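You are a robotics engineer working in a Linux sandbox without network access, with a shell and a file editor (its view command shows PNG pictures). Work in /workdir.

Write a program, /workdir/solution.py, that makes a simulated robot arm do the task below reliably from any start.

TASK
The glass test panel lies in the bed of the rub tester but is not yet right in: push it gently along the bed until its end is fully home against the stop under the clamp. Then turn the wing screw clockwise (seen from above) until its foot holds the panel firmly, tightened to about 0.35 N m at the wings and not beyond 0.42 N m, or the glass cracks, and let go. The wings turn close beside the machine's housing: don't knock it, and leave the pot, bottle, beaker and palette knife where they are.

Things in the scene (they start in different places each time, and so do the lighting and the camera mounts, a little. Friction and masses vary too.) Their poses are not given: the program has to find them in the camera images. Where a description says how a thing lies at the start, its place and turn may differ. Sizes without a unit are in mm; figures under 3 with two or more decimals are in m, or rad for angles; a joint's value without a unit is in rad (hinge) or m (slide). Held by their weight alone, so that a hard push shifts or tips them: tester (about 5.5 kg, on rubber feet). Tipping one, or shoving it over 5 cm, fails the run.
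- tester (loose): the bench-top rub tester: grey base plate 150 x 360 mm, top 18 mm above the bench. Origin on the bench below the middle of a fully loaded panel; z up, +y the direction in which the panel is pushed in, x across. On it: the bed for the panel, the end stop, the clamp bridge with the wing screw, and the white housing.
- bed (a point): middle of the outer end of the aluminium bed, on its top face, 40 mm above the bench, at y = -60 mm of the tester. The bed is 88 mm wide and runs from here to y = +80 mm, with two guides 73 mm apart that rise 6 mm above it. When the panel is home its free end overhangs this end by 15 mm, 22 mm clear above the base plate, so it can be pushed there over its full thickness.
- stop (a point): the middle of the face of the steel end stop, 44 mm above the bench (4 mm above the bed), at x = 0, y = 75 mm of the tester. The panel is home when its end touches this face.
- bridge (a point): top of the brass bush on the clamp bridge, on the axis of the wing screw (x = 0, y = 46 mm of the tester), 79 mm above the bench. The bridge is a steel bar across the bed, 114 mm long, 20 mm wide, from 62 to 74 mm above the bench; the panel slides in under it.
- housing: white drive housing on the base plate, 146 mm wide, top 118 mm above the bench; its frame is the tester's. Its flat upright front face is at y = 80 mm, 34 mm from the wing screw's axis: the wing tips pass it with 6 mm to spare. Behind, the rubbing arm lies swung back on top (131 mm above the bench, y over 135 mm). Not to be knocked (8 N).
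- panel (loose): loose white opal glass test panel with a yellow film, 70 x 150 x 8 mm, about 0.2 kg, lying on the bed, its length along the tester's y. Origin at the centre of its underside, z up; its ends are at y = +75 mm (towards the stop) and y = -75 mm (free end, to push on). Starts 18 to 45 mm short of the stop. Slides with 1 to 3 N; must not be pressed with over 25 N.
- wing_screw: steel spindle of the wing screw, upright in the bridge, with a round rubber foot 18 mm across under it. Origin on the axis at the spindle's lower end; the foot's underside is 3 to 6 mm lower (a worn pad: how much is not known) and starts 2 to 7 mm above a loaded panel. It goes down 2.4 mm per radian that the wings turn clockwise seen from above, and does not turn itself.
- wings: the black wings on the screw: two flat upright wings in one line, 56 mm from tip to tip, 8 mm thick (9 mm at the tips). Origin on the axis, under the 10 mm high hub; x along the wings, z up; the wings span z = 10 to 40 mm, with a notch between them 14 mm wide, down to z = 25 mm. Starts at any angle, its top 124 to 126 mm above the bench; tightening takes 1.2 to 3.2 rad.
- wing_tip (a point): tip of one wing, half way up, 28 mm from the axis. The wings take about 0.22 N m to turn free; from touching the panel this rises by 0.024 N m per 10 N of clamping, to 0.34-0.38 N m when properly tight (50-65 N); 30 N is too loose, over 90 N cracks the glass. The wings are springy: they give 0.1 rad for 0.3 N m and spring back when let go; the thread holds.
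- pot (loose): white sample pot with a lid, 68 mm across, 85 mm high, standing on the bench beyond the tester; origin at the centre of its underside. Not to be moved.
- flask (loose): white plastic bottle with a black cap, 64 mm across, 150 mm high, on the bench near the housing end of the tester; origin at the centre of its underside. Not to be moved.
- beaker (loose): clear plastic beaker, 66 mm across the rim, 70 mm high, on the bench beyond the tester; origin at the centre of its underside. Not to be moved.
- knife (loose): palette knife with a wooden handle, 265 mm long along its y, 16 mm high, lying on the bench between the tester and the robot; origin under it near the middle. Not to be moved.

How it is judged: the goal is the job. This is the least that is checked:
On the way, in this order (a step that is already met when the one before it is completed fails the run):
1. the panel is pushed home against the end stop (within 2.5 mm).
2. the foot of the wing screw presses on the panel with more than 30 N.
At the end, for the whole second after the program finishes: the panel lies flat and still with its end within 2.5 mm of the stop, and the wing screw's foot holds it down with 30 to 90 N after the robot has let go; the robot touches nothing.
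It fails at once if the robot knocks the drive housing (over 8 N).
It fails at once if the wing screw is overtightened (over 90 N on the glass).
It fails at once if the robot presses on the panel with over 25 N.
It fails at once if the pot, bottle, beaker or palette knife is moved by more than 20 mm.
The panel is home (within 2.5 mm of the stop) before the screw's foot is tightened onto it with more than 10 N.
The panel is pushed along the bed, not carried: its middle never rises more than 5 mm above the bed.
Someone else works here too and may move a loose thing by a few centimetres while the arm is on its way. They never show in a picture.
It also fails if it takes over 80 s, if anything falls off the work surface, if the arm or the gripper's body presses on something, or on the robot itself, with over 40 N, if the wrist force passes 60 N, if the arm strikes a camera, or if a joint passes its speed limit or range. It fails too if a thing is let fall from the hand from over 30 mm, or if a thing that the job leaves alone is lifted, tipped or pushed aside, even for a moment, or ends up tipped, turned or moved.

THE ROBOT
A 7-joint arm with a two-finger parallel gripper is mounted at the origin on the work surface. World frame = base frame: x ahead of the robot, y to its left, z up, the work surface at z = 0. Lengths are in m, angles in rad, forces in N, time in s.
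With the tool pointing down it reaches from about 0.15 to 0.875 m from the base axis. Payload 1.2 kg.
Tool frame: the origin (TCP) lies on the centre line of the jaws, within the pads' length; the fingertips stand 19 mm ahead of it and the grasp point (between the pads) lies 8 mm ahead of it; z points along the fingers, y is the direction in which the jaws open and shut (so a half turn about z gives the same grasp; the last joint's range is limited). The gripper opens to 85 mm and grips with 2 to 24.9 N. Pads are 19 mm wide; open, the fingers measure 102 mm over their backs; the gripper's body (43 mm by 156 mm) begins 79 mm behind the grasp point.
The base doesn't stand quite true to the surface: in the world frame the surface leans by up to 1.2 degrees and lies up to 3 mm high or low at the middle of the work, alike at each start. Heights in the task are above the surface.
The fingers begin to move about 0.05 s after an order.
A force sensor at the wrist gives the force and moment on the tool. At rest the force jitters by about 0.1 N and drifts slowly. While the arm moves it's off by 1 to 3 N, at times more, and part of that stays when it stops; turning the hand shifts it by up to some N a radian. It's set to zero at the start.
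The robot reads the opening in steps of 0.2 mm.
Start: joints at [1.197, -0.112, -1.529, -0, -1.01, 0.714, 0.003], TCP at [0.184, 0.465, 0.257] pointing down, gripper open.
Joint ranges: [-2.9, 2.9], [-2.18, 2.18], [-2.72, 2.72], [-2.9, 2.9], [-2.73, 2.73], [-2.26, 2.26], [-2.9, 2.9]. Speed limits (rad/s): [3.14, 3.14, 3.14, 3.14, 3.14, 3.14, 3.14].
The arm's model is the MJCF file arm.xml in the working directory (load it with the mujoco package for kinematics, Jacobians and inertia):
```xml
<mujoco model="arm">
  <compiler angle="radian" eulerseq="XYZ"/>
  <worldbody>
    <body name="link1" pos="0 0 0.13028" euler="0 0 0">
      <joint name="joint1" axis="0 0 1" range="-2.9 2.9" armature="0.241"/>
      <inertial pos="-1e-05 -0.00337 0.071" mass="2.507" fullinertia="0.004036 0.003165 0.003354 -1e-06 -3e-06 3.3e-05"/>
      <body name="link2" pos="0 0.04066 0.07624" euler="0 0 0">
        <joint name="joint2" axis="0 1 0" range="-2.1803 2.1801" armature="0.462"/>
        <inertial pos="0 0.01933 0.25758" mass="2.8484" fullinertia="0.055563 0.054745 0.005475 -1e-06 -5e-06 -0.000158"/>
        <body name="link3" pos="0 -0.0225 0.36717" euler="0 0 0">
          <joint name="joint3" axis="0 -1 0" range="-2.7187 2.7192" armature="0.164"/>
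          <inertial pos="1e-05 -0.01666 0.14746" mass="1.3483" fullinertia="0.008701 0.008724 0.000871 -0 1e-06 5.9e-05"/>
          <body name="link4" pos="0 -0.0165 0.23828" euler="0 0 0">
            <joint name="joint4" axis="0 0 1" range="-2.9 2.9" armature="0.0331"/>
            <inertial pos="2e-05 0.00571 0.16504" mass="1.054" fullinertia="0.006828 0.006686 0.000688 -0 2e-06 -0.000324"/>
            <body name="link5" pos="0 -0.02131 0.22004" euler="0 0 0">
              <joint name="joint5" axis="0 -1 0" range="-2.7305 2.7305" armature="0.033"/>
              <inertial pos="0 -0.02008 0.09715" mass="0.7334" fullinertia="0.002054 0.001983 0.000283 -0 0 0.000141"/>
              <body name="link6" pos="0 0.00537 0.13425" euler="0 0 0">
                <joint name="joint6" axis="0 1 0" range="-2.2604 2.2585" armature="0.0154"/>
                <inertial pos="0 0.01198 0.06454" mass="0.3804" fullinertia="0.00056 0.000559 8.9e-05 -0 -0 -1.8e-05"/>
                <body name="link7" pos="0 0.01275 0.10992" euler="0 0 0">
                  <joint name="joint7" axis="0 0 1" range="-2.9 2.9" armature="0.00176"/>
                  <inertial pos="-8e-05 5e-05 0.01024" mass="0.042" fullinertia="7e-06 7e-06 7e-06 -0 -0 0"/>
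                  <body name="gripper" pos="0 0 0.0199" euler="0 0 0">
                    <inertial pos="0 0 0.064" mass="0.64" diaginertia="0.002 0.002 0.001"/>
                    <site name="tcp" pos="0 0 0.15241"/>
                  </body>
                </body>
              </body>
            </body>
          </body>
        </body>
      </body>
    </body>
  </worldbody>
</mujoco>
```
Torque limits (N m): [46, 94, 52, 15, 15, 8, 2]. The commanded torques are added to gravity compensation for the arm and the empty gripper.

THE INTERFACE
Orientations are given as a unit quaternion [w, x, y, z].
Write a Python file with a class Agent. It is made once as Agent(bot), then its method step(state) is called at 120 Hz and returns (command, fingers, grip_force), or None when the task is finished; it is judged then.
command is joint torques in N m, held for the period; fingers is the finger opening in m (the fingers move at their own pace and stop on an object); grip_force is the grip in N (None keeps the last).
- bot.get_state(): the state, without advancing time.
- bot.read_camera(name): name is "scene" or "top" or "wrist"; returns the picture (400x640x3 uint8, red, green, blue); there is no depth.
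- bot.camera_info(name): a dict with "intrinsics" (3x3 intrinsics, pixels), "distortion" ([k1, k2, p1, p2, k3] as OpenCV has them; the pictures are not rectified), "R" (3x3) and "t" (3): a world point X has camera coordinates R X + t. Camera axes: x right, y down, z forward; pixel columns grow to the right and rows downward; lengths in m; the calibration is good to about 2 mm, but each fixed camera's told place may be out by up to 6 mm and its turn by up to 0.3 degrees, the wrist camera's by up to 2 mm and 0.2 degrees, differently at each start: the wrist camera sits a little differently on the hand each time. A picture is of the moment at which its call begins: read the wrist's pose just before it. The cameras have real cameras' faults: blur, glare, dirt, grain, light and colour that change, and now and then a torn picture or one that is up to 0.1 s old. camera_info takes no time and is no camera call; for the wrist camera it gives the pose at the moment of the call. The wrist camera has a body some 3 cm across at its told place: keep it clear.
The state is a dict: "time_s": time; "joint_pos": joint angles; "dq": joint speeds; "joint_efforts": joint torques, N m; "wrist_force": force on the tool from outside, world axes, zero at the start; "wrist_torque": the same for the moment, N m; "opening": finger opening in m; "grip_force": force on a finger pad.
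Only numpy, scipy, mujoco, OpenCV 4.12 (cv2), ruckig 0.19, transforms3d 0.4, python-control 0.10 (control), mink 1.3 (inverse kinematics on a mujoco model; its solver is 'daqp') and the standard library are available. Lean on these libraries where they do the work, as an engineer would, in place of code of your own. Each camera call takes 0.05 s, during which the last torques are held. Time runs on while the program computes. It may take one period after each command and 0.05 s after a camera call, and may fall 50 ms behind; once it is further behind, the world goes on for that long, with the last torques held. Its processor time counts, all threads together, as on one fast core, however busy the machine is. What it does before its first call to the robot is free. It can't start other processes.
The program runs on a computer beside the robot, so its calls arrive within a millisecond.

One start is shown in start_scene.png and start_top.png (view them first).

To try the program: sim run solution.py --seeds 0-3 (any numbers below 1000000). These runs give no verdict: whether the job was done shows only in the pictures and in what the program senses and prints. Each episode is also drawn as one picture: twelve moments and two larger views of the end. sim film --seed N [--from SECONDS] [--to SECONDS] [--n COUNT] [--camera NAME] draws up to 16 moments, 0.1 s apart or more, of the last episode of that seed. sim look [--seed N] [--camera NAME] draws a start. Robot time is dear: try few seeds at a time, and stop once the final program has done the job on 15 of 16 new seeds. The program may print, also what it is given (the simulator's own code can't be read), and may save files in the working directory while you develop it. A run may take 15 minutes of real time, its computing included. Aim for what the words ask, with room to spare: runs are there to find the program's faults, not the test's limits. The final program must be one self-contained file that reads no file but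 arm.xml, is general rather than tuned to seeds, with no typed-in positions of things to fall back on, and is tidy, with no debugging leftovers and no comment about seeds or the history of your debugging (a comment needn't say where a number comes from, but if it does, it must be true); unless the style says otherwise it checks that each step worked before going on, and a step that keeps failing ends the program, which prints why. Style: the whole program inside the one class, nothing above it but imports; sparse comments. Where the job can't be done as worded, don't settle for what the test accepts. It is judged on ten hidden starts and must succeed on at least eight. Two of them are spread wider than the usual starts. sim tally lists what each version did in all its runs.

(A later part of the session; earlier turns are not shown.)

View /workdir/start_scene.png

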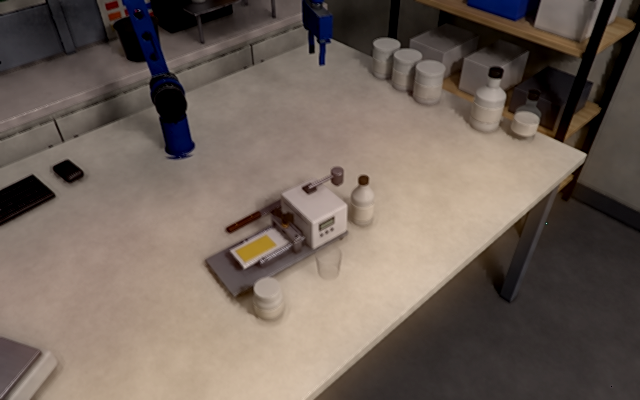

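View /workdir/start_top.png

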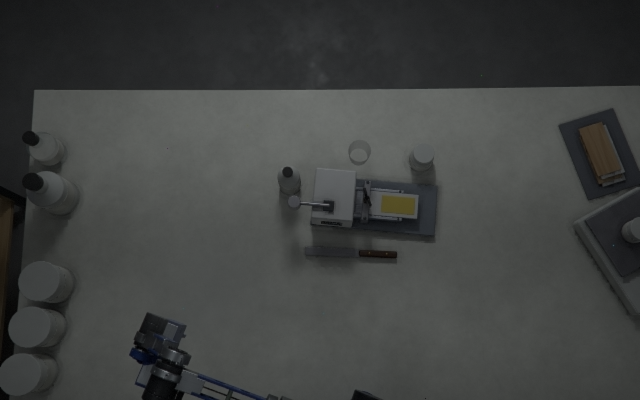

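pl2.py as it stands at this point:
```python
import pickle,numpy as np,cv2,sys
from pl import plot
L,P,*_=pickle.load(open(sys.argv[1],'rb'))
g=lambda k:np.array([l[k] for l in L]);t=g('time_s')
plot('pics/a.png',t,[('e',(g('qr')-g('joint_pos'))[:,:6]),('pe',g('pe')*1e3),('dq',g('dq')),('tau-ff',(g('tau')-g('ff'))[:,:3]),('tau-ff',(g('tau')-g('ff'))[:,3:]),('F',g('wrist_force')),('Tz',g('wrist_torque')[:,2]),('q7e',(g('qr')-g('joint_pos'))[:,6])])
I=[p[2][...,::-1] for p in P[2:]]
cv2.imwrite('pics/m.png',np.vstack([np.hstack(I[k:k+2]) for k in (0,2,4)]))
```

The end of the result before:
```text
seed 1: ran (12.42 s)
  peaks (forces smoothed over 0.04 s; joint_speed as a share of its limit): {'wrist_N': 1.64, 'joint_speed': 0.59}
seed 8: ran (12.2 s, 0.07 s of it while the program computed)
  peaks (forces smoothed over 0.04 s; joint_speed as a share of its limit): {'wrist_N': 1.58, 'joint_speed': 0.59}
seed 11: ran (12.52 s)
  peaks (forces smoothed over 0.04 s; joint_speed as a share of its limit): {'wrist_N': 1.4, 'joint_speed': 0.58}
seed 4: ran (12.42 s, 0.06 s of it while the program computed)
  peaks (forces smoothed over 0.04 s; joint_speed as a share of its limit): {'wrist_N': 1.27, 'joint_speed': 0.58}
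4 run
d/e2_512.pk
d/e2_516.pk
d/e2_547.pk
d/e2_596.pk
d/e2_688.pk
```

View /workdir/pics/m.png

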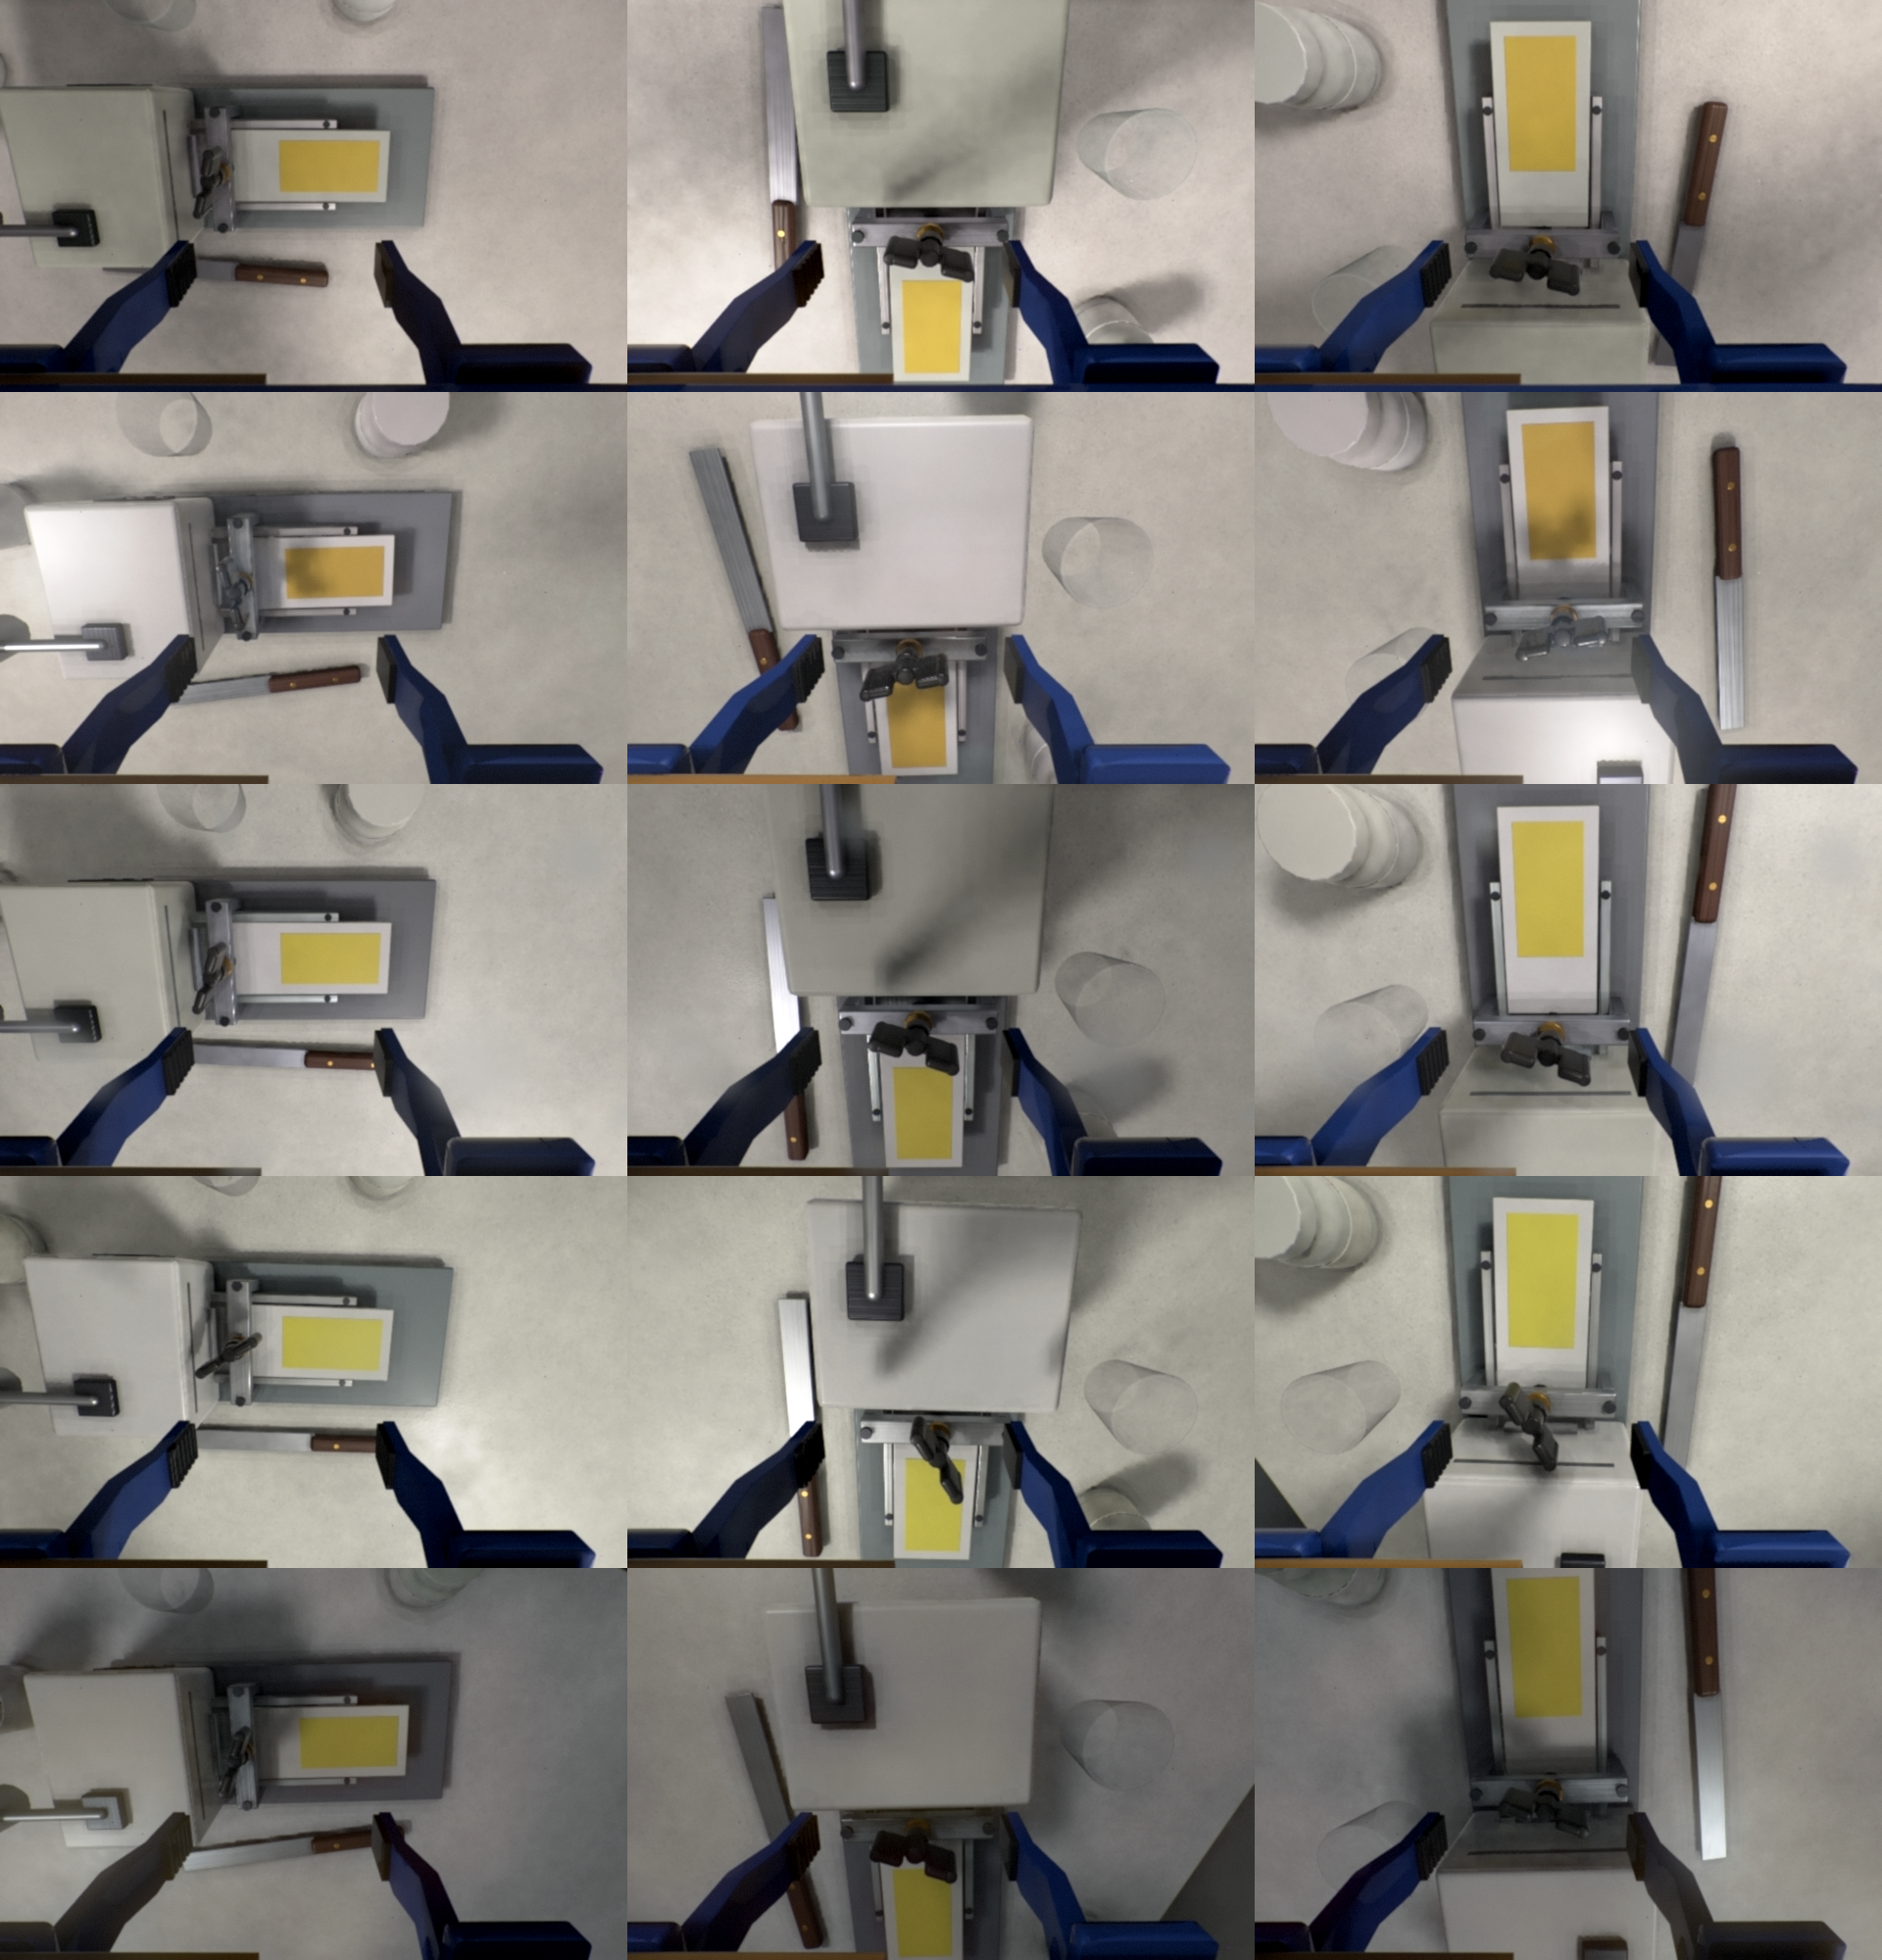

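```bash
cd /workdir; cat > solution.py <<'E'
import itertools
from types import SimpleNamespace

import cv2
import mink
import mujoco
import numpy as np
from ruckig import InputParameter, Ruckig, Trajectory
from scipy.ndimage import map_coordinates
from scipy.optimize import least_squares
from scipy.spatial.transform import Rotation


class Agent:
    """Pushes the test panel home in the rub tester and tightens the wing screw on it.

    The job is a generator that yields once per control period. It moves a tool
    reference (x, y, z, yaw, pitch, roll), which a joint servo follows.
    """

    class Failure(Exception):
        pass

    DT = 1 / 120
    DOWN = np.diag([-1.0, 1.0, -1.0])
    KP = np.array([700, 1400, 700, 90, 120, 45, 8.0])
    KD = np.array([30, 58, 21, 4.0, 4.0, 1.9, 0.22])
    FRICTION = np.array([1.2, 2.4, 2.2, 0.22, 0.3, 0.15, 0.04])
    LINK_TRUST = np.array([0.02, 1, 1, 0.03, 1, 0.03, 1])
    PLAY = 0.005
    WRIST_RANGE = 2.75
    FINGERTIP = 0.019
    OPEN = 0.085

    # Sizes in the tester's frame; the film's are in the panel's.
    PANEL_TOP = 0.048
    PANEL_END = -0.075
    FILM = (0.0245, -0.066, 0.028)
    BOLTS = ((0.052, 0.046, 0.0755, 0.0043), (0.04025, -0.051, 0.0465, 0.0032))
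    WINGS = np.array([0, 0.046, 0.085])
    PITCH = 0.0024
    STATIONS = (((0.007, 0.068, 0.18), np.pi / 2), ((-0.02, 0.02, 0.18), 0.0),
                ((-0.007, 0.012, 0.18), -np.pi / 2))

    # The estimate: tester place and turn, panel (x, y, skew), wrist camera's error.
    PLACE, TURN, PANEL, CAMERA = slice(0, 3), slice(3, 6), slice(6, 9), slice(9, 15)
    SPREAD = np.array([1, 1, 0.01, 10, 0.015, 0.015, 0.0015, 1, 0.015] + [0.0012] * 3 + [0.002] * 3)

    def __init__(self, bot):
        self.bot = bot
        self.model = mujoco.MjModel.from_xml_path("arm.xml")
        self.model.opt.gravity[:] = 0
        self.data = mujoco.MjData(self.model)
        self.config = mink.Configuration(self.model)
        self.tool_task = mink.FrameTask("tcp", "site", 1.0, 0.3)
        self.posture_task = mink.PostureTask(self.model, [0, 1e-3, 1e-3, 2e-3, 1e-3, 1e-3, 0])
        self.edges = self.model_edges()

        self.state = bot.get_state()
        self.rest_posture = self.state["joint_pos"].copy()
        self.config.update(self.rest_posture)
        self.motor = self.rest_posture.copy()
        self.speed, self.integral, self.mean_torque = np.zeros((3, 7))
        place, axes = self.tool()
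        self.pose = np.r_[place, Rotation.from_matrix(axes @ self.DOWN).as_euler("zyx")]
        self.wrench, self.wrench_zero = np.zeros((2, 6))
        self.fingers = self.OPEN
        self.coasting = False
        self.estimate = np.zeros(15)
        self.views = []
        self.job = self.run()

    def step(self, state):
        dt = max(state["time_s"] - self.state["time_s"], self.DT)
        self.state = state
        self.wrench += 0.15 * (np.r_[state["wrist_force"], state["wrist_torque"]] - self.wrench)
        try:
            next(self.job)
        except StopIteration:
            return None
        return self.servo(dt), self.fingers, 24.9

    # ---- the job

    def run(self):
        try:
            yield from self.attempt("finding the tester", self.survey)
            yield from self.attempt("pushing the panel home", self.push_panel)
            yield from self.attempt("tightening the screw", self.tighten)
        except self.Failure as reason:
            print(f"Stopped: {reason}")
            yield from self.withdraw()

    def attempt(self, name, action):
        for _ in range(3):
            try:
                return (yield from action())
            except self.Failure as reason:
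                print(f"{self.now():.1f} s, {name}: {reason}")
                yield from self.withdraw()
            if self.now() > 62:
                break
        raise self.Failure(f"{name} keeps failing")

    #JOB

    # ---- seeing

    def locate(self):
        """Rough place of the tester: the film in a fixed camera, then the bolts from above."""
        for camera in ("top", "scene") * 3:
            film = self.find_film((yield from self.picture(camera)))
            if film:
                break
        else:
            raise self.Failure("no yellow film in the fixed cameras")
        centre, yaw = film
        bearing = np.arctan2(centre[1], centre[0])
        yaw = bearing + (yaw - bearing + np.pi / 2) % np.pi - np.pi / 2
        yield from self.move(np.r_[centre[:2], 0.25, yaw, 0, 0], settle=0.3)
        for _ in range(3):
            if self.register((yield from self.picture("wrist"))):
                return
        raise self.Failure("the tester is not where the film was seen")

    def survey(self):
        """Fits the tester and the panel to close views from three sides."""
        self.views = []
        yield from self.locate()
        for place, turn in self.STATIONS[::-1]:
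            yield from self.move(self.at(place, turn), settle=0.3)
            yield from self.observe()

    def observe(self):
        """Adds a wrist picture to the fit; it must agree with the earlier ones."""
        for _ in range(3):
            view = yield from self.picture("wrist")
            estimate, support = self.fit(self.views + [view])
            if support > 0.45:
                self.views.append(view)
                self.estimate = estimate
                return
            yield from self.wait(0.1)
        self.views = []
        raise self.Failure("the tester or the panel is not where it was")

    def picture(self, camera):
        # The torque sent now is held through the camera call and the work on the picture.
        self.coasting = True
        yield
        self.coasting = False
        info = self.bot.camera_info(camera)
        return self.make_view(self.bot.read_camera(camera), info, self.tool())

    @staticmethod
    def make_view(image, info, tool):
        rgb = cv2.undistort(image, info["intrinsics"], info["distortion"]).astype(np.float32)
        rgb = cv2.GaussianBlur(rgb, (0, 0), 0.7)
        bench = np.median(rgb[80:320:4, 120:520:4].reshape(-1, 3), axis=0) + 1
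        red, green, blue = cv2.split(rgb / bench)
        dark = -np.log((red + green + blue) / 3 + 0.08)
        yellow = (np.minimum(red, green) - blue) / (np.minimum(red, green) + 0.15)
        return SimpleNamespace(K=info["intrinsics"], R=info["R"], t=info["t"], tool=tool,
                               eye=-info["R"].T @ info["t"], dark=dark, yellow=yellow)

    def find_film(self, view):
        """Centre and yaw (up to a half turn) of the yellow patch that is most like the film."""
        size = np.array([2 * self.FILM[0], self.FILM[2] - self.FILM[1]])
        yellow = cv2.GaussianBlur(view.yellow, (0, 0), 1.0)
        best, found = 0, None
        for level in (0.08, 0.13, 0.2, 0.28, 0.38):
            outlines, _ = cv2.findContours((yellow > level).astype(np.uint8), cv2.RETR_EXTERNAL,
                                           cv2.CHAIN_APPROX_SIMPLE)
            for outline in (o[:, 0] for o in outlines if cv2.contourArea(o) > 150):
                rays = np.c_[outline, np.ones(len(outline))] @ np.linalg.inv(view.K).T @ view.R
                flat = view.eye + rays * (self.PANEL_TOP - view.eye[2]) / rays[:, 2:]
                flat = flat[:, :2].astype(np.float32)
                centre, sides, angle = cv2.minAreaRect(flat)
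                misfit = np.abs(np.sort(sides) / size - 1).max()
                score = cv2.contourArea(flat) / (np.prod(sides) + 1e-9) - 2 * misfit
                if score > max(best, 0.3) and 0.2 < np.hypot(*centre) < 0.9:
                    yaw = np.radians(angle + 90 * (sides[0] > sides[1]))
                    best, found = score, (np.r_[centre, self.PANEL_TOP], yaw)
        return found

    def register(self, view):
        """From the film, tries both directions and all panel travels for the best match of the bolts."""
        film = self.find_film(view)
        if not film:
            return False
        centre, yaw = film
        bolts = ~self.edges.film
        best = -np.inf
        for flip, skew in itertools.product((0, np.pi), (-0.02, 0, 0.02)):
            axes = Rotation.from_euler("z", yaw + flip + skew).as_matrix()
            slides = np.array([(x, y, 0) for x in (-0.0015, 0, 0.0015) for y in np.arange(-0.06, 0.004, 0.001)])
            origins = centre - (slides + [0, sum(self.FILM[1:]) / 2, self.PANEL_TOP]) @ axes.T
            points = origins[:, None] + self.edges.points[bolts] @ axes.T
            pixels = self.project(view, points)
            normals = self.unit(self.project(view, points + 1e-3 * self.edges.normals[bolts] @ axes.T) - pixels)
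            scores = self.contrast(view.dark, pixels, normals).mean(axis=1)
            k = scores.argmax()
            if scores[k] > best:
                best = scores[k]
                self.estimate = np.r_[origins[k], yaw + flip + skew, 0, 0, slides[k, :2], -skew, np.zeros(6)]
        self.estimate, support = self.fit([view])
        return support > 0.45

    def model_edges(self):
        """Points and outward normals on the outlines of the film and of the four black bolt heads."""
        half, near, far = self.FILM
        rows = []
        for side, y in ((-1, near), (1, far)):
            rows += [(side * half, v, self.PANEL_TOP, side, 0, 0, 1) for v in np.linspace(near, far, 16)[1:-1]]
            rows += [(u, y, self.PANEL_TOP, 0, side, 0, 1) for u in np.linspace(-half, half, 12)[1:-1]]
            for (x, v, z, radius), a in itertools.product(self.BOLTS, np.arange(16) * np.pi / 8):
                rows.append((side * x + radius * np.cos(a), v + radius * np.sin(a), z, np.cos(a), np.sin(a), 0, 0))
        rows = np.array(rows)
        return SimpleNamespace(points=rows[:, :3], normals=rows[:, 3:6], film=rows[:, 6] > 0)

    def edge_points(self, estimate, offset=0.0):
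        points = self.edges.points + offset * self.edges.normals
        x, y, skew = estimate[self.PANEL]
        points += self.edges.film[:, None] * np.c_[x - skew * points[:, 1], y + skew * points[:, 0], 0 * points[:, 2]]
        return estimate[self.PLACE] + points @ self.axes(estimate).T

    def visible(self, view, points):
        """Which world points are hidden neither by the clamp and the housing nor by the open fingers."""
        tester = (self.estimate[self.PLACE], self.axes(self.estimate))
        boxes = [(tester, (-0.073, 0.08, 0), (0.073, 0.2, 0.118)),
                 (tester, (-0.057, 0.036, 0.062), (0.057, 0.056, 0.073)),
                 (tester, (-0.026, 0.02, 0.095), (0.026, 0.072, 0.125)),
                 (view.tool, (-0.012, 0.04, -0.08), (0.012, 0.07, 0.021)),
                 (view.tool, (-0.012, -0.07, -0.08), (0.012, -0.04, 0.021))]
        pixels = self.project(view, points)
        seen = ((pixels > 12) & (pixels < (628, 372))).all(axis=1)
        for (origin, axes), low, high in boxes:
            spans = (np.array([low, high])[:, None] - (view.eye - origin) @ axes) / ((points - view.eye) @ axes)
            seen &= spans.min(axis=0).max(axis=1) > np.minimum(spans.max(axis=0).min(axis=1), 1)
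        return seen

    def match_edges(self, view, estimate, slack):
        """The picture's edge next to each model edge, after shifting the model up to `slack` pixels."""
        points = self.edge_points(estimate)
        pixels = self.project(view, points, estimate)
        normals = self.unit(self.project(view, self.edge_points(estimate, 1e-3), estimate) - pixels)
        seen = self.visible(view, points)

        def contrast(where):
            return np.where(self.edges.film, self.contrast(view.yellow, where, normals),
                            self.contrast(view.dark, where, normals))

        shifts = np.array(list(itertools.product(range(-slack, slack + 1, 2), repeat=2)))
        pixels = pixels + shifts[(contrast(pixels + shifts[:, None]) @ seen).argmax()]
        steps = np.arange(-3, 3.1, 0.25)
        profile = contrast(pixels + steps[:, None, None] * normals)
        peak = profile.argmax(axis=0)
        found = seen & (profile.max(axis=0) > 0.25) & (peak > 0) & (peak < len(steps) - 1)
        return SimpleNamespace(view=view, pixels=pixels + steps[peak, None] * normals, normals=normals,
                               seen=seen, found=found)

    def fit(self, views):
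        """Least-squares estimate from the views, and the share of the last view's edges that agree."""
        prior = self.estimate * (self.SPREAD >= 1)

        def misses(x):
            points = self.edge_points(x)
            return [((self.project(m.view, points, x) - m.pixels) * m.normals).sum(axis=1) for m in matches]

        def residuals(x):
            return np.concatenate([miss[m.found] for miss, m in zip(misses(x), matches)]
                                  + [0.7 * (x - prior) / self.SPREAD])

        estimate = self.estimate
        for slack in (10, 0):
            matches = [self.match_edges(v, estimate, slack * (v is views[-1])) for v in views]
            estimate = least_squares(residuals, estimate, loss="soft_l1", f_scale=0.7,
                                     x_scale="jac", ftol=1e-3, max_nfev=8).x
        last = matches[-1]
        agree = last.found & (np.abs(misses(estimate)[-1]) < 1.2)
        support = min(agree[part].sum() / max(last.seen[part].sum(), 12)
                      for part in (self.edges.film, ~self.edges.film))
        return estimate, support

    def wing_scores(self, view, angles):
        """How well a dark outline of the wings at each angle matches the picture."""
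        wing = np.array(list(itertools.product((0.007, 0.027), (-0.004, 0.004), (0.012, 0.039))))
        post = np.array([(0.0055 * np.cos(a), 0.0055 * np.sin(a), z) for a in np.arange(8) * np.pi / 4 for z in (0, 0.025)])
        origin, axes = self.world(self.WINGS), self.axes(self.estimate)
        corner = self.project(view, origin + 0.025 * axes[:, 2], self.estimate) - 80
        patch = cv2.getRectSubPix(view.dark.astype(np.float32), (161, 161), tuple(corner + 80))
        slope = np.array(np.gradient(patch))
        slope /= np.hypot(*slope) + 0.04
        scores = []
        for angle in angles:
            turned = axes @ Rotation.from_euler("z", angle).as_matrix()
            mask = np.zeros(patch.shape, np.uint8)
            for part in (wing, wing * (-1, 1, 1), post):
                outline = self.project(view, origin + part @ turned.T, self.estimate) - corner
                cv2.fillConvexPoly(mask, cv2.convexHull(np.int32(16 * outline)), 255, shift=4)
            rim = np.array(np.gradient(cv2.GaussianBlur(mask.astype(np.float32), (0, 0), 1.0)))
            scores.append((rim * slope).sum() / np.hypot(*rim).sum())
        return np.array(scores)

    def project(self, view, points, estimate=None):
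        local = points @ view.R.T + view.t
        if estimate is not None:
            shift, turn = estimate[self.CAMERA].reshape(2, 3)
            local = local @ cv2.Rodrigues(turn)[0].T + shift
        return (local @ view.K.T)[..., :2] / local[..., 2:]

    @staticmethod
    def contrast(image, pixels, normals):
        """Drop in value across outlines from inside to outside, squashed into -1..1."""
        inner, outer = (map_coordinates(image, np.moveaxis(pixels + side * normals, -1, 0)[::-1], order=1, mode="nearest")
                        for side in (-1, 1))
        return (inner - outer) / (np.abs(inner - outer) + 0.15)

    @staticmethod
    def unit(vectors):
        return vectors / np.linalg.norm(vectors, axis=-1, keepdims=True)

    def axes(self, estimate):
        return Rotation.from_euler("zyx", estimate[self.TURN]).as_matrix()

    def world(self, point):
        return self.estimate[self.PLACE] + self.axes(self.estimate) @ point

    # ---- moving

    def now(self):
        return self.state["time_s"]

    def tool(self):
        self.data.qpos[:] = self.state["joint_pos"]
        mujoco.mj_kinematics(self.model, self.data)
        return self.data.site_xpos[0].copy(), self.data.site_xmat[0].reshape(3, 3).copy()

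    def at(self, place, turn):
        """Tool pose for a place and a yaw in the tester's frame, within the last joint's range."""
        place = self.world(place)
        yaw, pitch, roll = self.estimate[self.TURN]
        bearing = np.arctan2(place[1], place[0])
        wrist = (bearing - yaw - turn + np.pi) % (2 * np.pi) - np.pi
        return np.r_[place, bearing - np.clip(wrist, -self.WRIST_RANGE, self.WRIST_RANGE), pitch, roll]

    def wait(self, duration):
        end = self.now() + duration
        while self.now() < end:
            yield

    def move(self, goal, speed=0.45, settle=0.0, until=lambda: False):
        """Smooth move of the reference; returns True if `until` cut it short."""
        request, path = InputParameter(6), Trajectory(6)
        request.current_position, request.target_position = self.pose, goal
        request.max_velocity = [speed] * 3 + [1.7] * 3
        request.max_acceleration = [0.8] * 3 + [4] * 3
        request.max_jerk = [4] * 3 + [20] * 3
        Ruckig(6).calculate(request, path)
        for t in np.arange(self.DT, path.duration + settle + self.DT, self.DT):
            if until():
                return True
            self.pose = np.array(path.at_time(min(t, path.duration))[0])
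            yield
        return False

    def servo(self, dt):
        turn = Rotation.from_euler("zyx", self.pose[3:]).as_matrix() @ self.DOWN
        self.tool_task.set_target(mink.SE3.from_rotation_and_translation(mink.SO3.from_matrix(turn), self.pose[:3]))
        self.posture_task.set_target(self.config.q + 0.02 * (self.rest_posture - self.config.q))
        speed = mink.solve_ik(self.config, [self.tool_task, self.posture_task], self.DT, "daqp", 1e-8)
        self.config.integrate_inplace(speed, self.DT)
        self.data.qpos[:], self.data.qvel[:] = self.config.q, speed
        self.data.qacc[:] = np.clip((speed - self.speed) / self.DT, -6, 6)
        self.speed = speed
        mujoco.mj_inverse(self.model, self.data)

        # The gears have play: joints that gravity does not preload are held by their motor's angle.
        links, motor_speed = self.state["joint_pos"], self.state["dq"]
        self.motor += motor_speed * self.DT
        self.motor += self.LINK_TRUST * (links - self.motor)
        self.motor = np.clip(self.motor, links - self.PLAY, links + self.PLAY)
        error = self.config.q - self.motor
        limit = 2 * self.FRICTION + 0.4
        self.integral = np.clip(self.integral + 3 * self.KP * error * self.DT, -limit, limit)
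        torque = (self.data.qfrc_inverse + self.KP * error + self.integral + self.KD * (speed - motor_speed)
                  + self.FRICTION * np.tanh(speed / 0.01))
        self.mean_torque += 0.15 * (torque - self.mean_torque)
        return 0.5 * self.mean_torque if self.coasting else torque
E
sed -i '/dt = max(state/d; s/self.servo(dt)/self.servo()/; s/def servo(self, dt)/def servo(self)/' solution.py
cat > off.py <<'E'
import pickle,glob,cv2,numpy as np,time,itertools
from solution import Agent
np.set_printoptions(precision=2,suppress=True,linewidth=200)
class B:
    def get_state(s): return dict(joint_pos=np.zeros(7)+.1,time_s=0)
rows=[];ALL=[]
for f in sorted(glob.glob('d/e2*')):
    L,P,P0,yaw=pickle.load(open(f,'rb')); a=Agent(B()); print(f)
    V=[a.make_view(p[2],p[1],p[4]) for p in P]
    for v in V[:3]: print('  film',a.find_film(v))
    t=time.time();print('  reg',a.register(V[2]),a.estimate*1e3,time.time()-t)
    vs=[]
    for v in [V[6],V[5],V[3],V[4],V[7]]:
        t=time.time();vs.append(v);a.estimate,s=a.fit(vs);print('  %.2f'%s,a.estimate*1e3,a.world(a.WINGS)*1e3,'%.2f'%(time.time()-t))
    ALL.append((a,vs))
    A=np.radians(np.arange(0,180,2));t=time.time();S=np.array([a.wing_scores(v,A) for v in vs[:4]]);print('  wings',S.argmax(1)*2,S.max(1),S.mean(0).argmax()*2,S.mean(0).max(),np.median(S.mean(0)),time.time()-t)
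    th=A[S.mean(0).argmax()];r=[]
    for k,v in zip((6,5,3),vs):
        im=cv2.undistort(P[k][2],P[k][1]['intrinsics'],P[k][1]['distortion'])[...,::-1]
        c=a.project(v,a.world([0,.01,.07]),a.estimate).astype(int)-[105,90];c[1]=min(c[1],220)
        im=cv2.convertScaleAbs(cv2.resize(im[c[1]:c[1]+180,c[0]:c[0]+210],None,fx=3,fy=3,interpolation=cv2.INTER_CUBIC),alpha=150/im.mean())
        m=a.match_edges(v,a.estimate,0);px=a.project(v,a.edge_points(a.estimate),a.estimate)
        D=lambda p:tuple(((p-c)*3+1).round().astype(int).tolist())
        for p,s_,fo in zip(px,m.seen,m.found):
            if s_: cv2.circle(im,D(p),1,(0,255,0) if fo else (0,0,255),-1)
        for x,y,z in itertools.product((-.027,-.007,.007,.027),(-.004,.004),(.012,.039)):
            cv2.circle(im,D(a.project(v,a.world(a.WINGS+[x*np.cos(th)-y*np.sin(th),x*np.sin(th)+y*np.cos(th),z]),a.estimate)),2,(255,0,255) if z>.02 else (255,255,0),-1)
        r.append(im)
    rows.append(np.hstack(r))
cv2.imwrite('pics/m.png',np.vstack(rows[1:2]+rows[3:]))
E
OMP_NUM_THREADS=1 python off.py
```

View /workdir/pics/m.png

```text
d/e2_512.pk
  film (array([ 0.51, -0.05,  0.05]), np.float64(2.7768434475314505))
  film (array([ 0.51, -0.05,  0.05]), np.float64(2.755879576062565))
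  film (array([ 0.52, -0.05,  0.05]), np.float64(2.7646158097024607))
  reg True [ 538.39   -1.58    0.67 5904.42    5.55   22.13    0.08  -34.57   -4.7     0.      0.     -0.01   -0.17   -0.17   -0.05] 0.02990865707397461
  0.81 [ 538.44   -1.76    0.42 5907.85   12.8     0.92   -0.11  -34.45   -3.15    0.      0.     -0.01    0.05    0.16    0.05] [556.39  40.96  85.24] 0.01
  0.83 [ 538.42   -1.92    0.32 5908.6    15.45    9.92    0.03  -34.55   -6.08    0.49    0.42    0.11   -0.25   -0.19   -0.14] [556.56  40.05  85.47] 0.02
  0.86 [ 538.36   -1.74    0.27 5907.56   16.18   14.05    0.07  -34.61   -6.33    0.32    0.87    0.2     1.28    0.5    -1.07] [556.61  39.86  85.58] 0.02
  0.84 [ 538.44   -1.7     0.29 5907.15   14.66   15.09    0.06  -34.71   -6.98    0.28    0.84    0.21    1.11    0.57   -1.36] [556.58  39.8   85.67] 0.02
  0.75 [ 538.64   -1.41    0.84 5907.27   11.23   17.9     0.03  -34.71   -6.98    0.46    0.3     0.08   -0.46    0.2    -1.62] [556.48  39.86  86.39] 0.03
  wings [166 160 166 164] [0.43 0.3  0.48 0.48] 164 0.41459262 0.09916199 0.10183858871459961
d/e2_516.pk
  film (array([ 0.5 , -0.12,  0.05]), np.float64(0.27206678926302963))
  film (array([ 0.52, -0.12,  0.05]), np.float64(0.25725343839741144))
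  film (array([ 0.51, -0.12,  0.05]), np.float64(0.2587931949159112))
  reg True [499.04 -84.71   0.6  249.25  17.44  14.08   0.42 -19.96   7.75  -0.     0.    -0.01  -0.16  -0.22  -0.06] 0.028432369232177734
  0.86 [496.69 -81.95   2.74 249.78  23.06  38.56   0.42 -20.16   8.23   0.     0.01  -0.04  -0.3    0.16   0.04] [487.28 -40.69  89.63] 0.02
  0.89 [498.14 -82.48   2.39 248.01  18.87  27.64   0.48 -20.07   7.69   1.01   0.05  -0.02  -1.29   1.02   0.11] [488.46 -40.26  88.79] 0.02
  0.83 [498.06 -82.73   2.02 247.33  20.31  22.5    0.52 -20.06   8.5    1.13   0.4    0.08  -0.12   0.77  -0.7 ] [488.53 -40.06  88.21] 0.02
  0.86 [498.12 -82.78   1.88 247.57  19.51  21.69   0.53 -20.08   8.47   1.1    0.43   0.08  -0.16   0.95  -0.72] [488.51 -40.04  88.03] 0.02
  0.78 [498.25 -82.76   2.42 248.78  17.42  18.93   0.53 -20.02   8.91   1.59   1.06   0.22   2.32  -0.67   0.08] [488.4  -39.8   88.43] 0.03
  wings [10  0 14  8] [0.19 0.21 0.41 0.28] 8 0.2065856 0.08070293 0.10920238494873047
d/e2_547.pk
  film (array([0.56, 0.06, 0.05]), np.float64(0.28623465645943985))
  film (array([0.55, 0.06, 0.05]), np.float64(0.2544413233786127))
  film (array([0.54, 0.06, 0.05]), np.float64(0.25662348428631))
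  reg True [530.26 113.35   2.17 258.74  10.59   5.67   0.66 -34.3   -3.12  -0.     0.01  -0.03  -0.13  -0.13  -0.04] 0.028213977813720703
  0.82 [531.26 114.98   2.68 253.82   8.58   6.31   0.7  -34.27   3.24   0.     0.01  -0.04  -0.14   0.1    0.03] [520.44 158.97  88.06] 0.02
  0.92 [531.19 113.72   2.79 257.84  16.24   8.46   0.61 -34.24  -1.24  -0.06   1.25   0.21  -0.41   0.21   0.06] [520.84 157.48  88.34] 0.02
  0.85 [531.28 113.99   2.99 257.56  15.07  14.67   0.57 -34.26  -0.78  -0.27   1.4    0.22   0.1    0.9    0.44] [520.84 157.22  88.8 ] 0.02
  0.88 [531.28 114.09   2.98 258.03  15.4   15.94   0.56 -34.39  -2.15  -0.33   1.33   0.21  -0.25   1.13   0.63] [520.85 157.2   88.85] 0.02
  0.69 [531.18 114.18   3.51 258.14  16.15  15.03   0.66 -34.33  -1.24  -0.21   1.52   0.33   0.66   0.87   1.36] [520.81 157.37  89.35] 0.03
  wings [160 156 160 160] [0.47 0.37 0.51 0.48] 160 0.44082636 0.087762415 0.10260772705078125
d/e2_596.pk
  film (array([ 0.6 , -0.12,  0.05]), np.float64(2.713041298348095))
  film (array([ 0.6 , -0.11,  0.05]), np.float64(2.7012920974089383))
  film (array([ 0.6 , -0.11,  0.05]), np.float64(2.705139166761612))
  reg True [ 617.37  -78.3    -0.53 5856.99    8.04    8.99   -1.    -19.62   -5.05   -0.     -0.      0.01   -0.17   -0.07   -0.02] 0.0277249813079834
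  0.62 [ 619.22  -76.31    0.23 5859.16   15.64   -4.8    -1.35  -19.1    -7.45   -0.01   -0.31    0.08   -1.76    0.12    0.01] [639.47 -33.98  84.72] 0.02
  0.92 [ 619.75  -77.2    -0.64 5859.23   14.24   17.37   -0.98  -19.78   -7.17    1.21    1.97    0.31   -1.32    0.78    0.04] [639.88 -36.75  84.8 ] 0.02
  0.94 [ 619.99  -77.12   -0.67 5858.72   10.04   18.45   -1.03  -19.81   -6.54    0.75    2.19    0.32   -0.4     2.52    0.16] [639.79 -36.78  84.9 ] 0.02
  0.89 [ 619.97  -77.17   -0.75 5859.23    9.52   17.68   -1.    -19.94   -7.78    0.51    2.07    0.33   -0.96    3.22    0.28] [639.7  -36.75  84.8 ] 0.02
  0.88 [ 620.09  -77.07   -0.3  5859.89    8.78   16.61   -0.99  -19.93   -7.68    0.99    2.16    0.34   -0.45    1.7     0.63] [639.73 -36.55  85.21] 0.03
  wings [120 124 120 120] [0.44 0.31 0.47 0.42] 120 0.39912271 0.04978092 0.10003781318664551
d/e2_688.pk
  film (array([0.7 , 0.04, 0.05]), np.float64(0.4219080666129816))
  film (array([0.69, 0.05, 0.05]), np.float64(0.4012922370090556))
  film (array([0.69, 0.04, 0.05]), np.float64(0.40508141589753394))
  reg True [671.45  84.98   0.7  403.87  27.11  17.73  -0.45 -33.14  -5.24  -0.     0.    -0.01  -0.14  -0.27  -0.08] 0.02844858169555664
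  0.77 [674.47  87.4    0.49 403.36  13.43  32.13  -0.52 -32.86   1.16  -0.     0.    -0.01  -0.29   0.08   0.02] [657.55 126.95  87.04] 0.02
  0.78 [674.02  84.79   0.66 404.5   16.42  16.11  -0.54 -33.1   -0.67  -0.87   1.04   0.22  -2.59  -0.24   0.05] [657.31 125.7   86.61] 0.02
  0.73 [674.02  84.77   0.57 405.26  17.22  16.28  -0.59 -33.09  -1.49  -1.01   1.29   0.25  -1.8    0.26   0.09] [657.35 125.65  86.54] 0.02
  0.83 [673.97  84.71   0.5  404.91  17.03  15.5   -0.55 -33.22  -0.36  -0.96   1.18   0.28  -2.21  -0.03   0.1 ] [657.3  125.67  86.44] 0.02
  0.72 [673.97  84.96   1.23 404.63  16.19  16.78  -0.66 -33.25  -0.65  -0.68   1.3    0.39  -1.26  -0.92  -0.65] [657.24 125.81  87.21] 0.03
  wings [170 160 158 156] [0.28 0.4  0.51 0.45] 160 0.39103 0.076498106 0.10803818702697754
```

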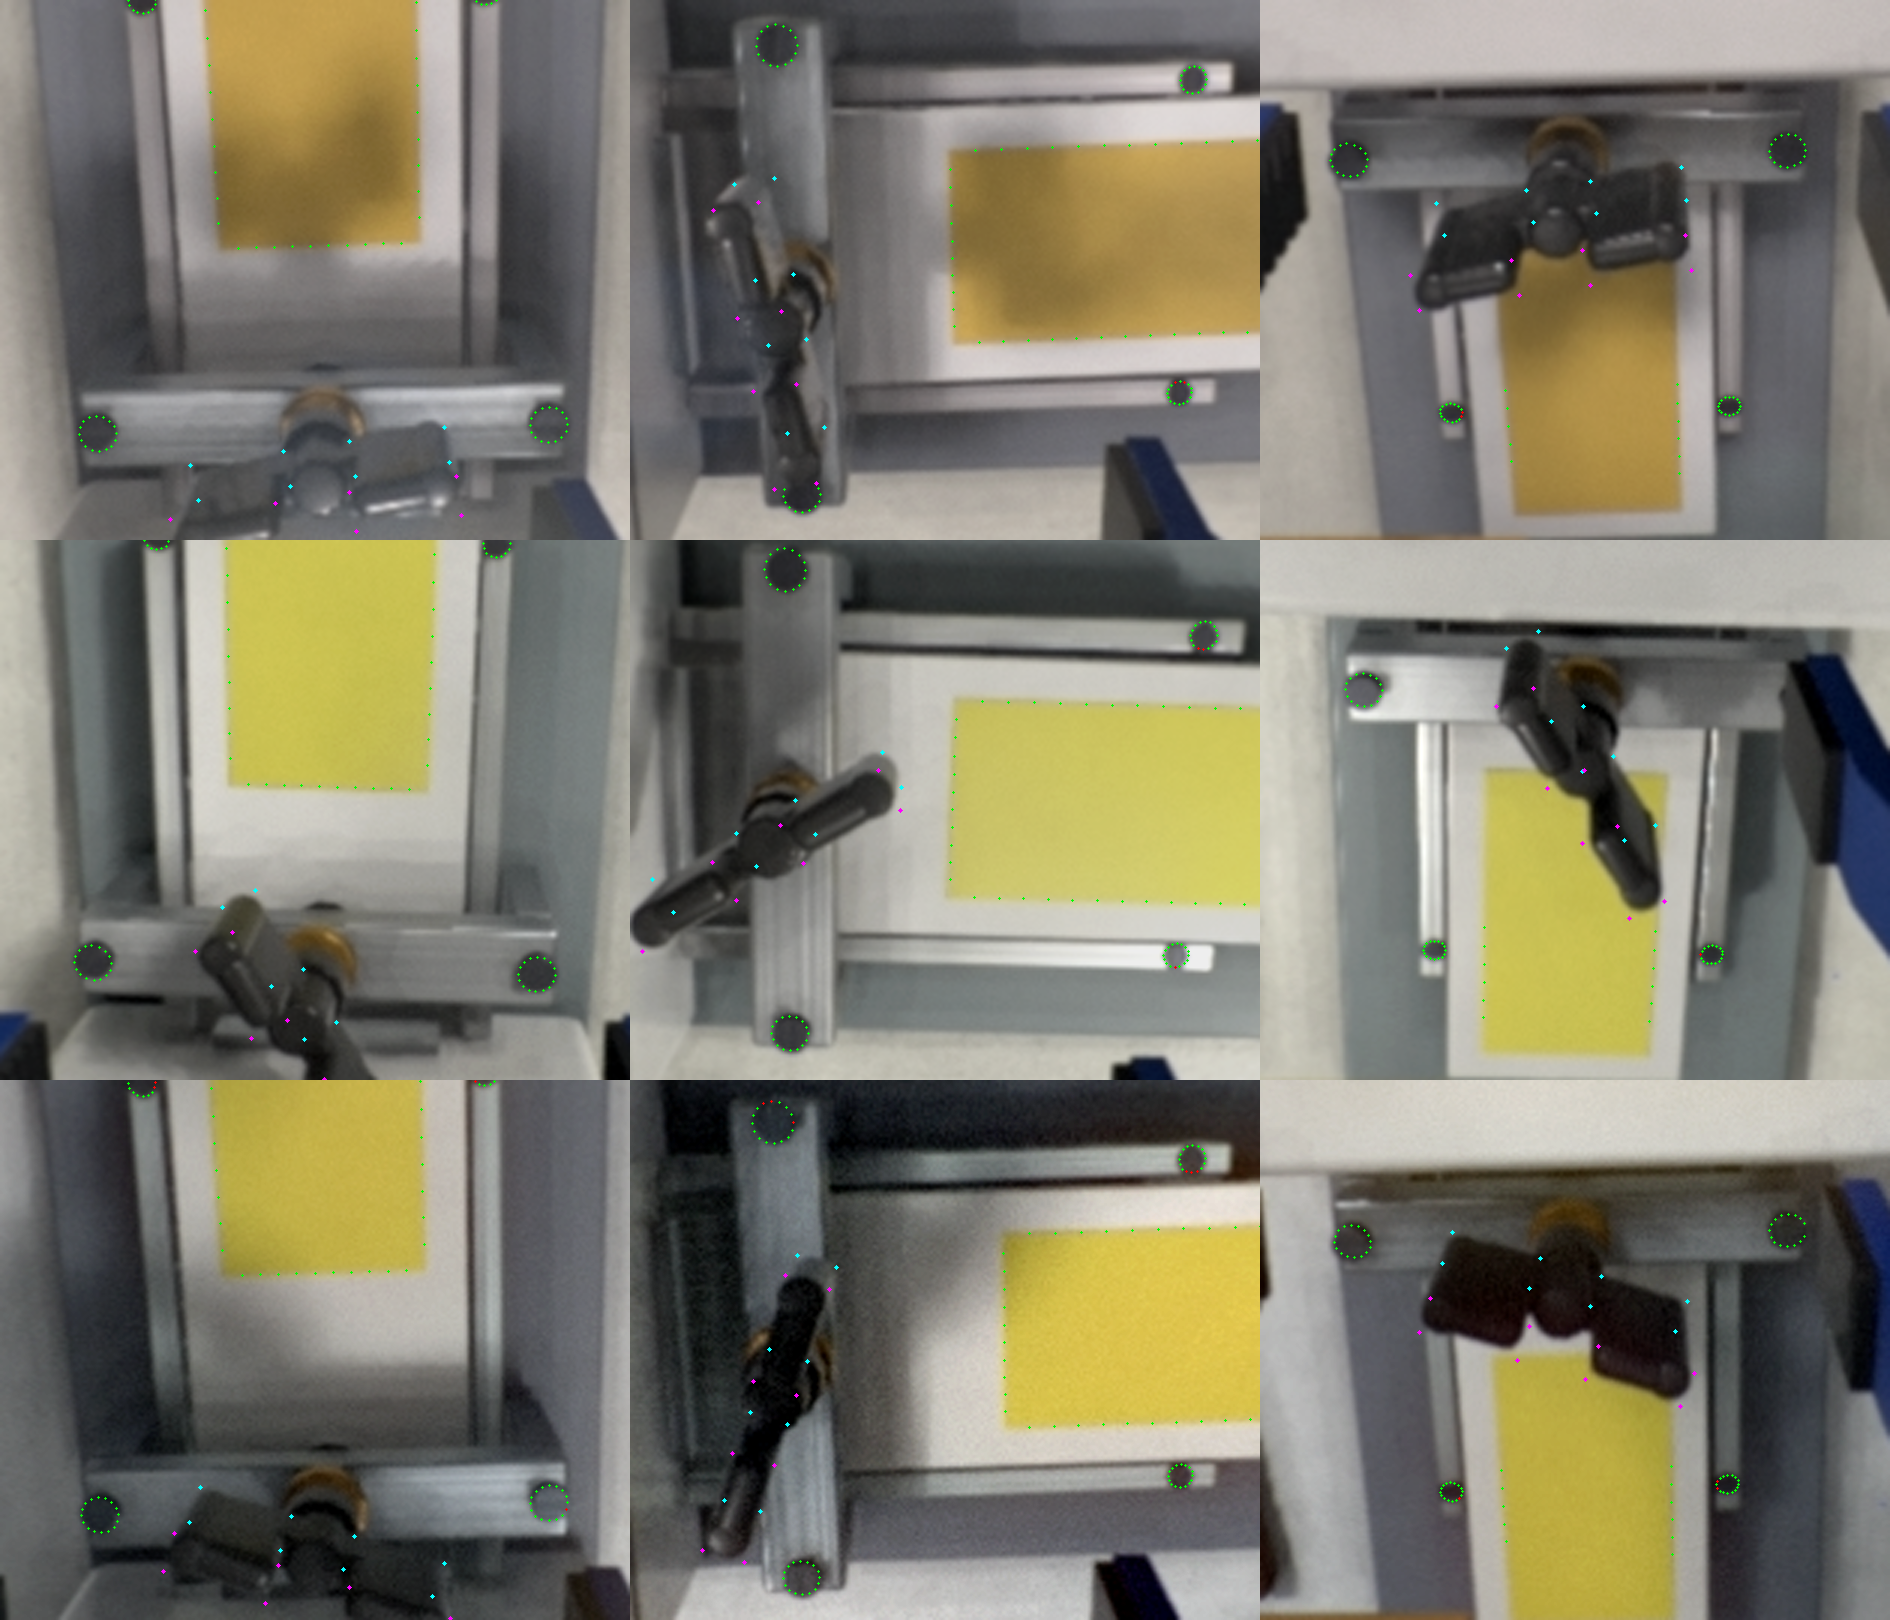

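```bash
cd /workdir; cat > cal.py <<'E'
exec(open('off.py').read().split("    A=np.radians")[0].replace("print(","(lambda *a:0)("))
from scipy.optimize import least_squares,minimize
from scipy.spatial.transform import Rotation
g=np.array([.0245,-.066,.028,.052,.0755,.0043,.04025,-.051,.0465,.0032])
def setg(g):
    for a,vs in ALL:
        a.FILM=tuple(g[:3]);a.BOLTS=((g[3],.046,g[4],g[5]),tuple(g[6:10]));a.edges=a.model_edges()
for it in range(3):
    M=[[a.match_edges(v,a.estimate,0) for v in vs] for a,vs in ALL]
    def res(z):
        setg(z[:10]);r=[(z[1:2]+.066)*1e4]
        for (a,vs),ms,x in zip(ALL,M,z[10:].reshape(-1,15)):
            p=a.edge_points(x)
            r+=[((a.project(m.view,p,x)-m.pixels)*m.normals).sum(1)[m.found] for m in ms]+[.7*(x-a.estimate*(a.SPREAD>=1))/a.SPREAD]
        return np.concatenate(r)
    s=least_squares(res,np.r_[g,np.concatenate([a.estimate for a,_ in ALL])],loss='soft_l1',f_scale=.5,x_scale='jac',max_nfev=10)
    g=s.x[:10];setg(g);print(g*1e3,np.median(abs(s.fun)))
    for (a,_),x in zip(ALL,s.x[10:].reshape(-1,15)):a.estimate=x
for a,vs in ALL:
    # panel end edge / sides / plate end in the panel frame
    out=[]
    for v in vs:
        ys=np.arange(-.081,-.069,.0002);p=np.array([[a.world([x+a.estimate[6],y+a.estimate[7],.048]) for x in np.linspace(-.025,.025,11)] for y in ys])
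        px=a.project(v,p,a.estimate);n=a.unit(px[0]-px[-1]);out.append(ys[(-a.contrast(np.exp(-v.dark),px,-n)).mean(1).argmax()]*1e3)
    print(a.estimate*1e3,np.array(out))
def ws(a,view,angle,w):
    x0,x1,h,z0,z1,r,zp,rp=w
    disc=lambda cx,r,zs:[(cx+r*np.cos(t),r*np.sin(t),z) for t in np.arange(8)*np.pi/4 for z in zs]
    wing=np.array(disc(x0+h,h,(z0,z1))+disc(x1-r,r,(z0,z1)));post=np.array(disc(0,rp,(0,zp)))
    origin,axes=a.world(a.WINGS),a.axes(a.estimate);corner=a.project(view,origin+.025*axes[:,2],a.estimate)-80
    patch=cv2.getRectSubPix(view.dark.astype(np.float32),(161,161),tuple(corner+80));slope=np.array(np.gradient(patch));slope/=np.hypot(*slope)+.04
    T=axes@Rotation.from_euler('z',angle).as_matrix();mask=np.zeros(patch.shape,np.uint8)
    for part in (wing,wing*(-1,1,1),post):
        cv2.fillConvexPoly(mask,cv2.convexHull(np.int32(16*(a.project(view,origin+part@T.T,a.estimate)-corner))),255,shift=4)
    rim=np.array(np.gradient(cv2.GaussianBlur(mask.astype(np.float32),(0,0),1.)));return (rim*slope).sum()/np.hypot(*rim).sum()
th=np.radians([164,12,160,120,160]);z=np.r_[7,28,3.5,12,38,4,25,5.5,np.degrees(th)]
f=lambda z:-np.mean([ws(a,v,np.radians(t),z[:8]/1e3) for (a,vs),t in zip(ALL,z[8:]) for v in vs[:4]])
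for st in (1,1,1,.5,.5):
  for k in range(13):
    c=[z+np.eye(13)[k]*d*st for d in (0,-1,1,-2,2)];z=c[np.argmin([f(x) for x in c])]
  print(z,f(z))
A=np.arange(0,180,2)
for a,vs in ALL:
    S=np.array([[ws(a,v,np.radians(t),z[:8]/1e3) for t in A] for v in vs[:4]]);m=S[:3].mean(0);k=m.argmax();print(S.argmax(1)*2,S.max(1),k*2,m.max(),m[abs((A-A[k]+90)%180-90)>20].max())
E
OMP_NUM_THREADS=1 python cal.py
```

```text
[ 24.69 -66.    28.43  52.06  75.18   4.6   39.75 -50.1   46.6    3.05] 0.2738674839589021
[ 24.69 -66.    28.44  52.08  75.09   4.62  39.64 -50.11  46.6    3.1 ] 0.2583613681801642
[ 24.69 -66.    28.44  52.06  75.17   4.62  39.6  -50.11  46.58   3.11] 0.2558939603165721
[ 538.32   -2.14    0.97 5906.28   12.54   12.77    0.08  -34.19   -5.91    0.28    0.38    0.08    0.36    0.71   -1.75] [-75.6 -75.4 -76.  -75.4 -76.4]
[498.53 -83.71   2.4  249.38  14.97  11.28   0.48 -19.45   7.44   1.28   1.15   0.18   3.05   0.32  -0.06] [-75.6 -75.6 -75.6 -75.6 -75.4]
[531.36 113.48   3.58 259.59  14.84  11.21   0.61 -33.85  -2.6   -0.37   1.45   0.18   0.89   1.51   1.51] [-75.8 -75.6 -75.6 -75.4 -77.6]
[ 619.5   -77.77   -0.18 5858.85   13.41   11.76   -0.91  -19.35   -7.32    0.16    2.27    0.26    0.57    4.61    0.46] [-75.6 -75.4 -75.4 -75.4 -77.8]
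[674.02  84.03   1.28 404.32  16.47  10.04  -0.52 -32.79  -0.97  -0.56   1.54   0.27   0.28  -1.35  -1.23] [-69.6 -75.4 -78.4 -75.4 -75.4]
[  6.   27.    2.5  13.   38.    4.   27.    5.5 166.   11.  161.  122.  160. ] -0.5315455
[  6.   27.    2.5  13.   38.    4.   27.    5.5 166.   11.  161.  122.  160. ] -0.5315455
[  6.   27.    2.5  13.   38.    4.   27.    5.5 166.   11.  161.  122.  160. ] -0.5315455
[  6.   27.    2.5  13.   38.    3.5  27.    6.  166.   10.5 160.5 123.  160. ] -0.54294354
[  6.5  27.    3.   12.5  38.    3.5  26.    6.  166.   11.5 160.5 122.5 160. ] -0.5523486
[166 166 166 166] [0.64 0.48 0.69 0.69] 166 0.60117614 0.20017044
[12  4 12 12] [0.23 0.2  0.62 0.52] 12 0.31331453 0.14030653
[162 160 160 160] [0.61 0.43 0.72 0.72] 160 0.58478934 0.19235463
[122 122 124 122] [0.59 0.5  0.66 0.58] 122 0.5838187 0.113202386
[160 160 160 160] [0.34 0.52 0.71 0.68] 160 0.5239494 0.19780028
```

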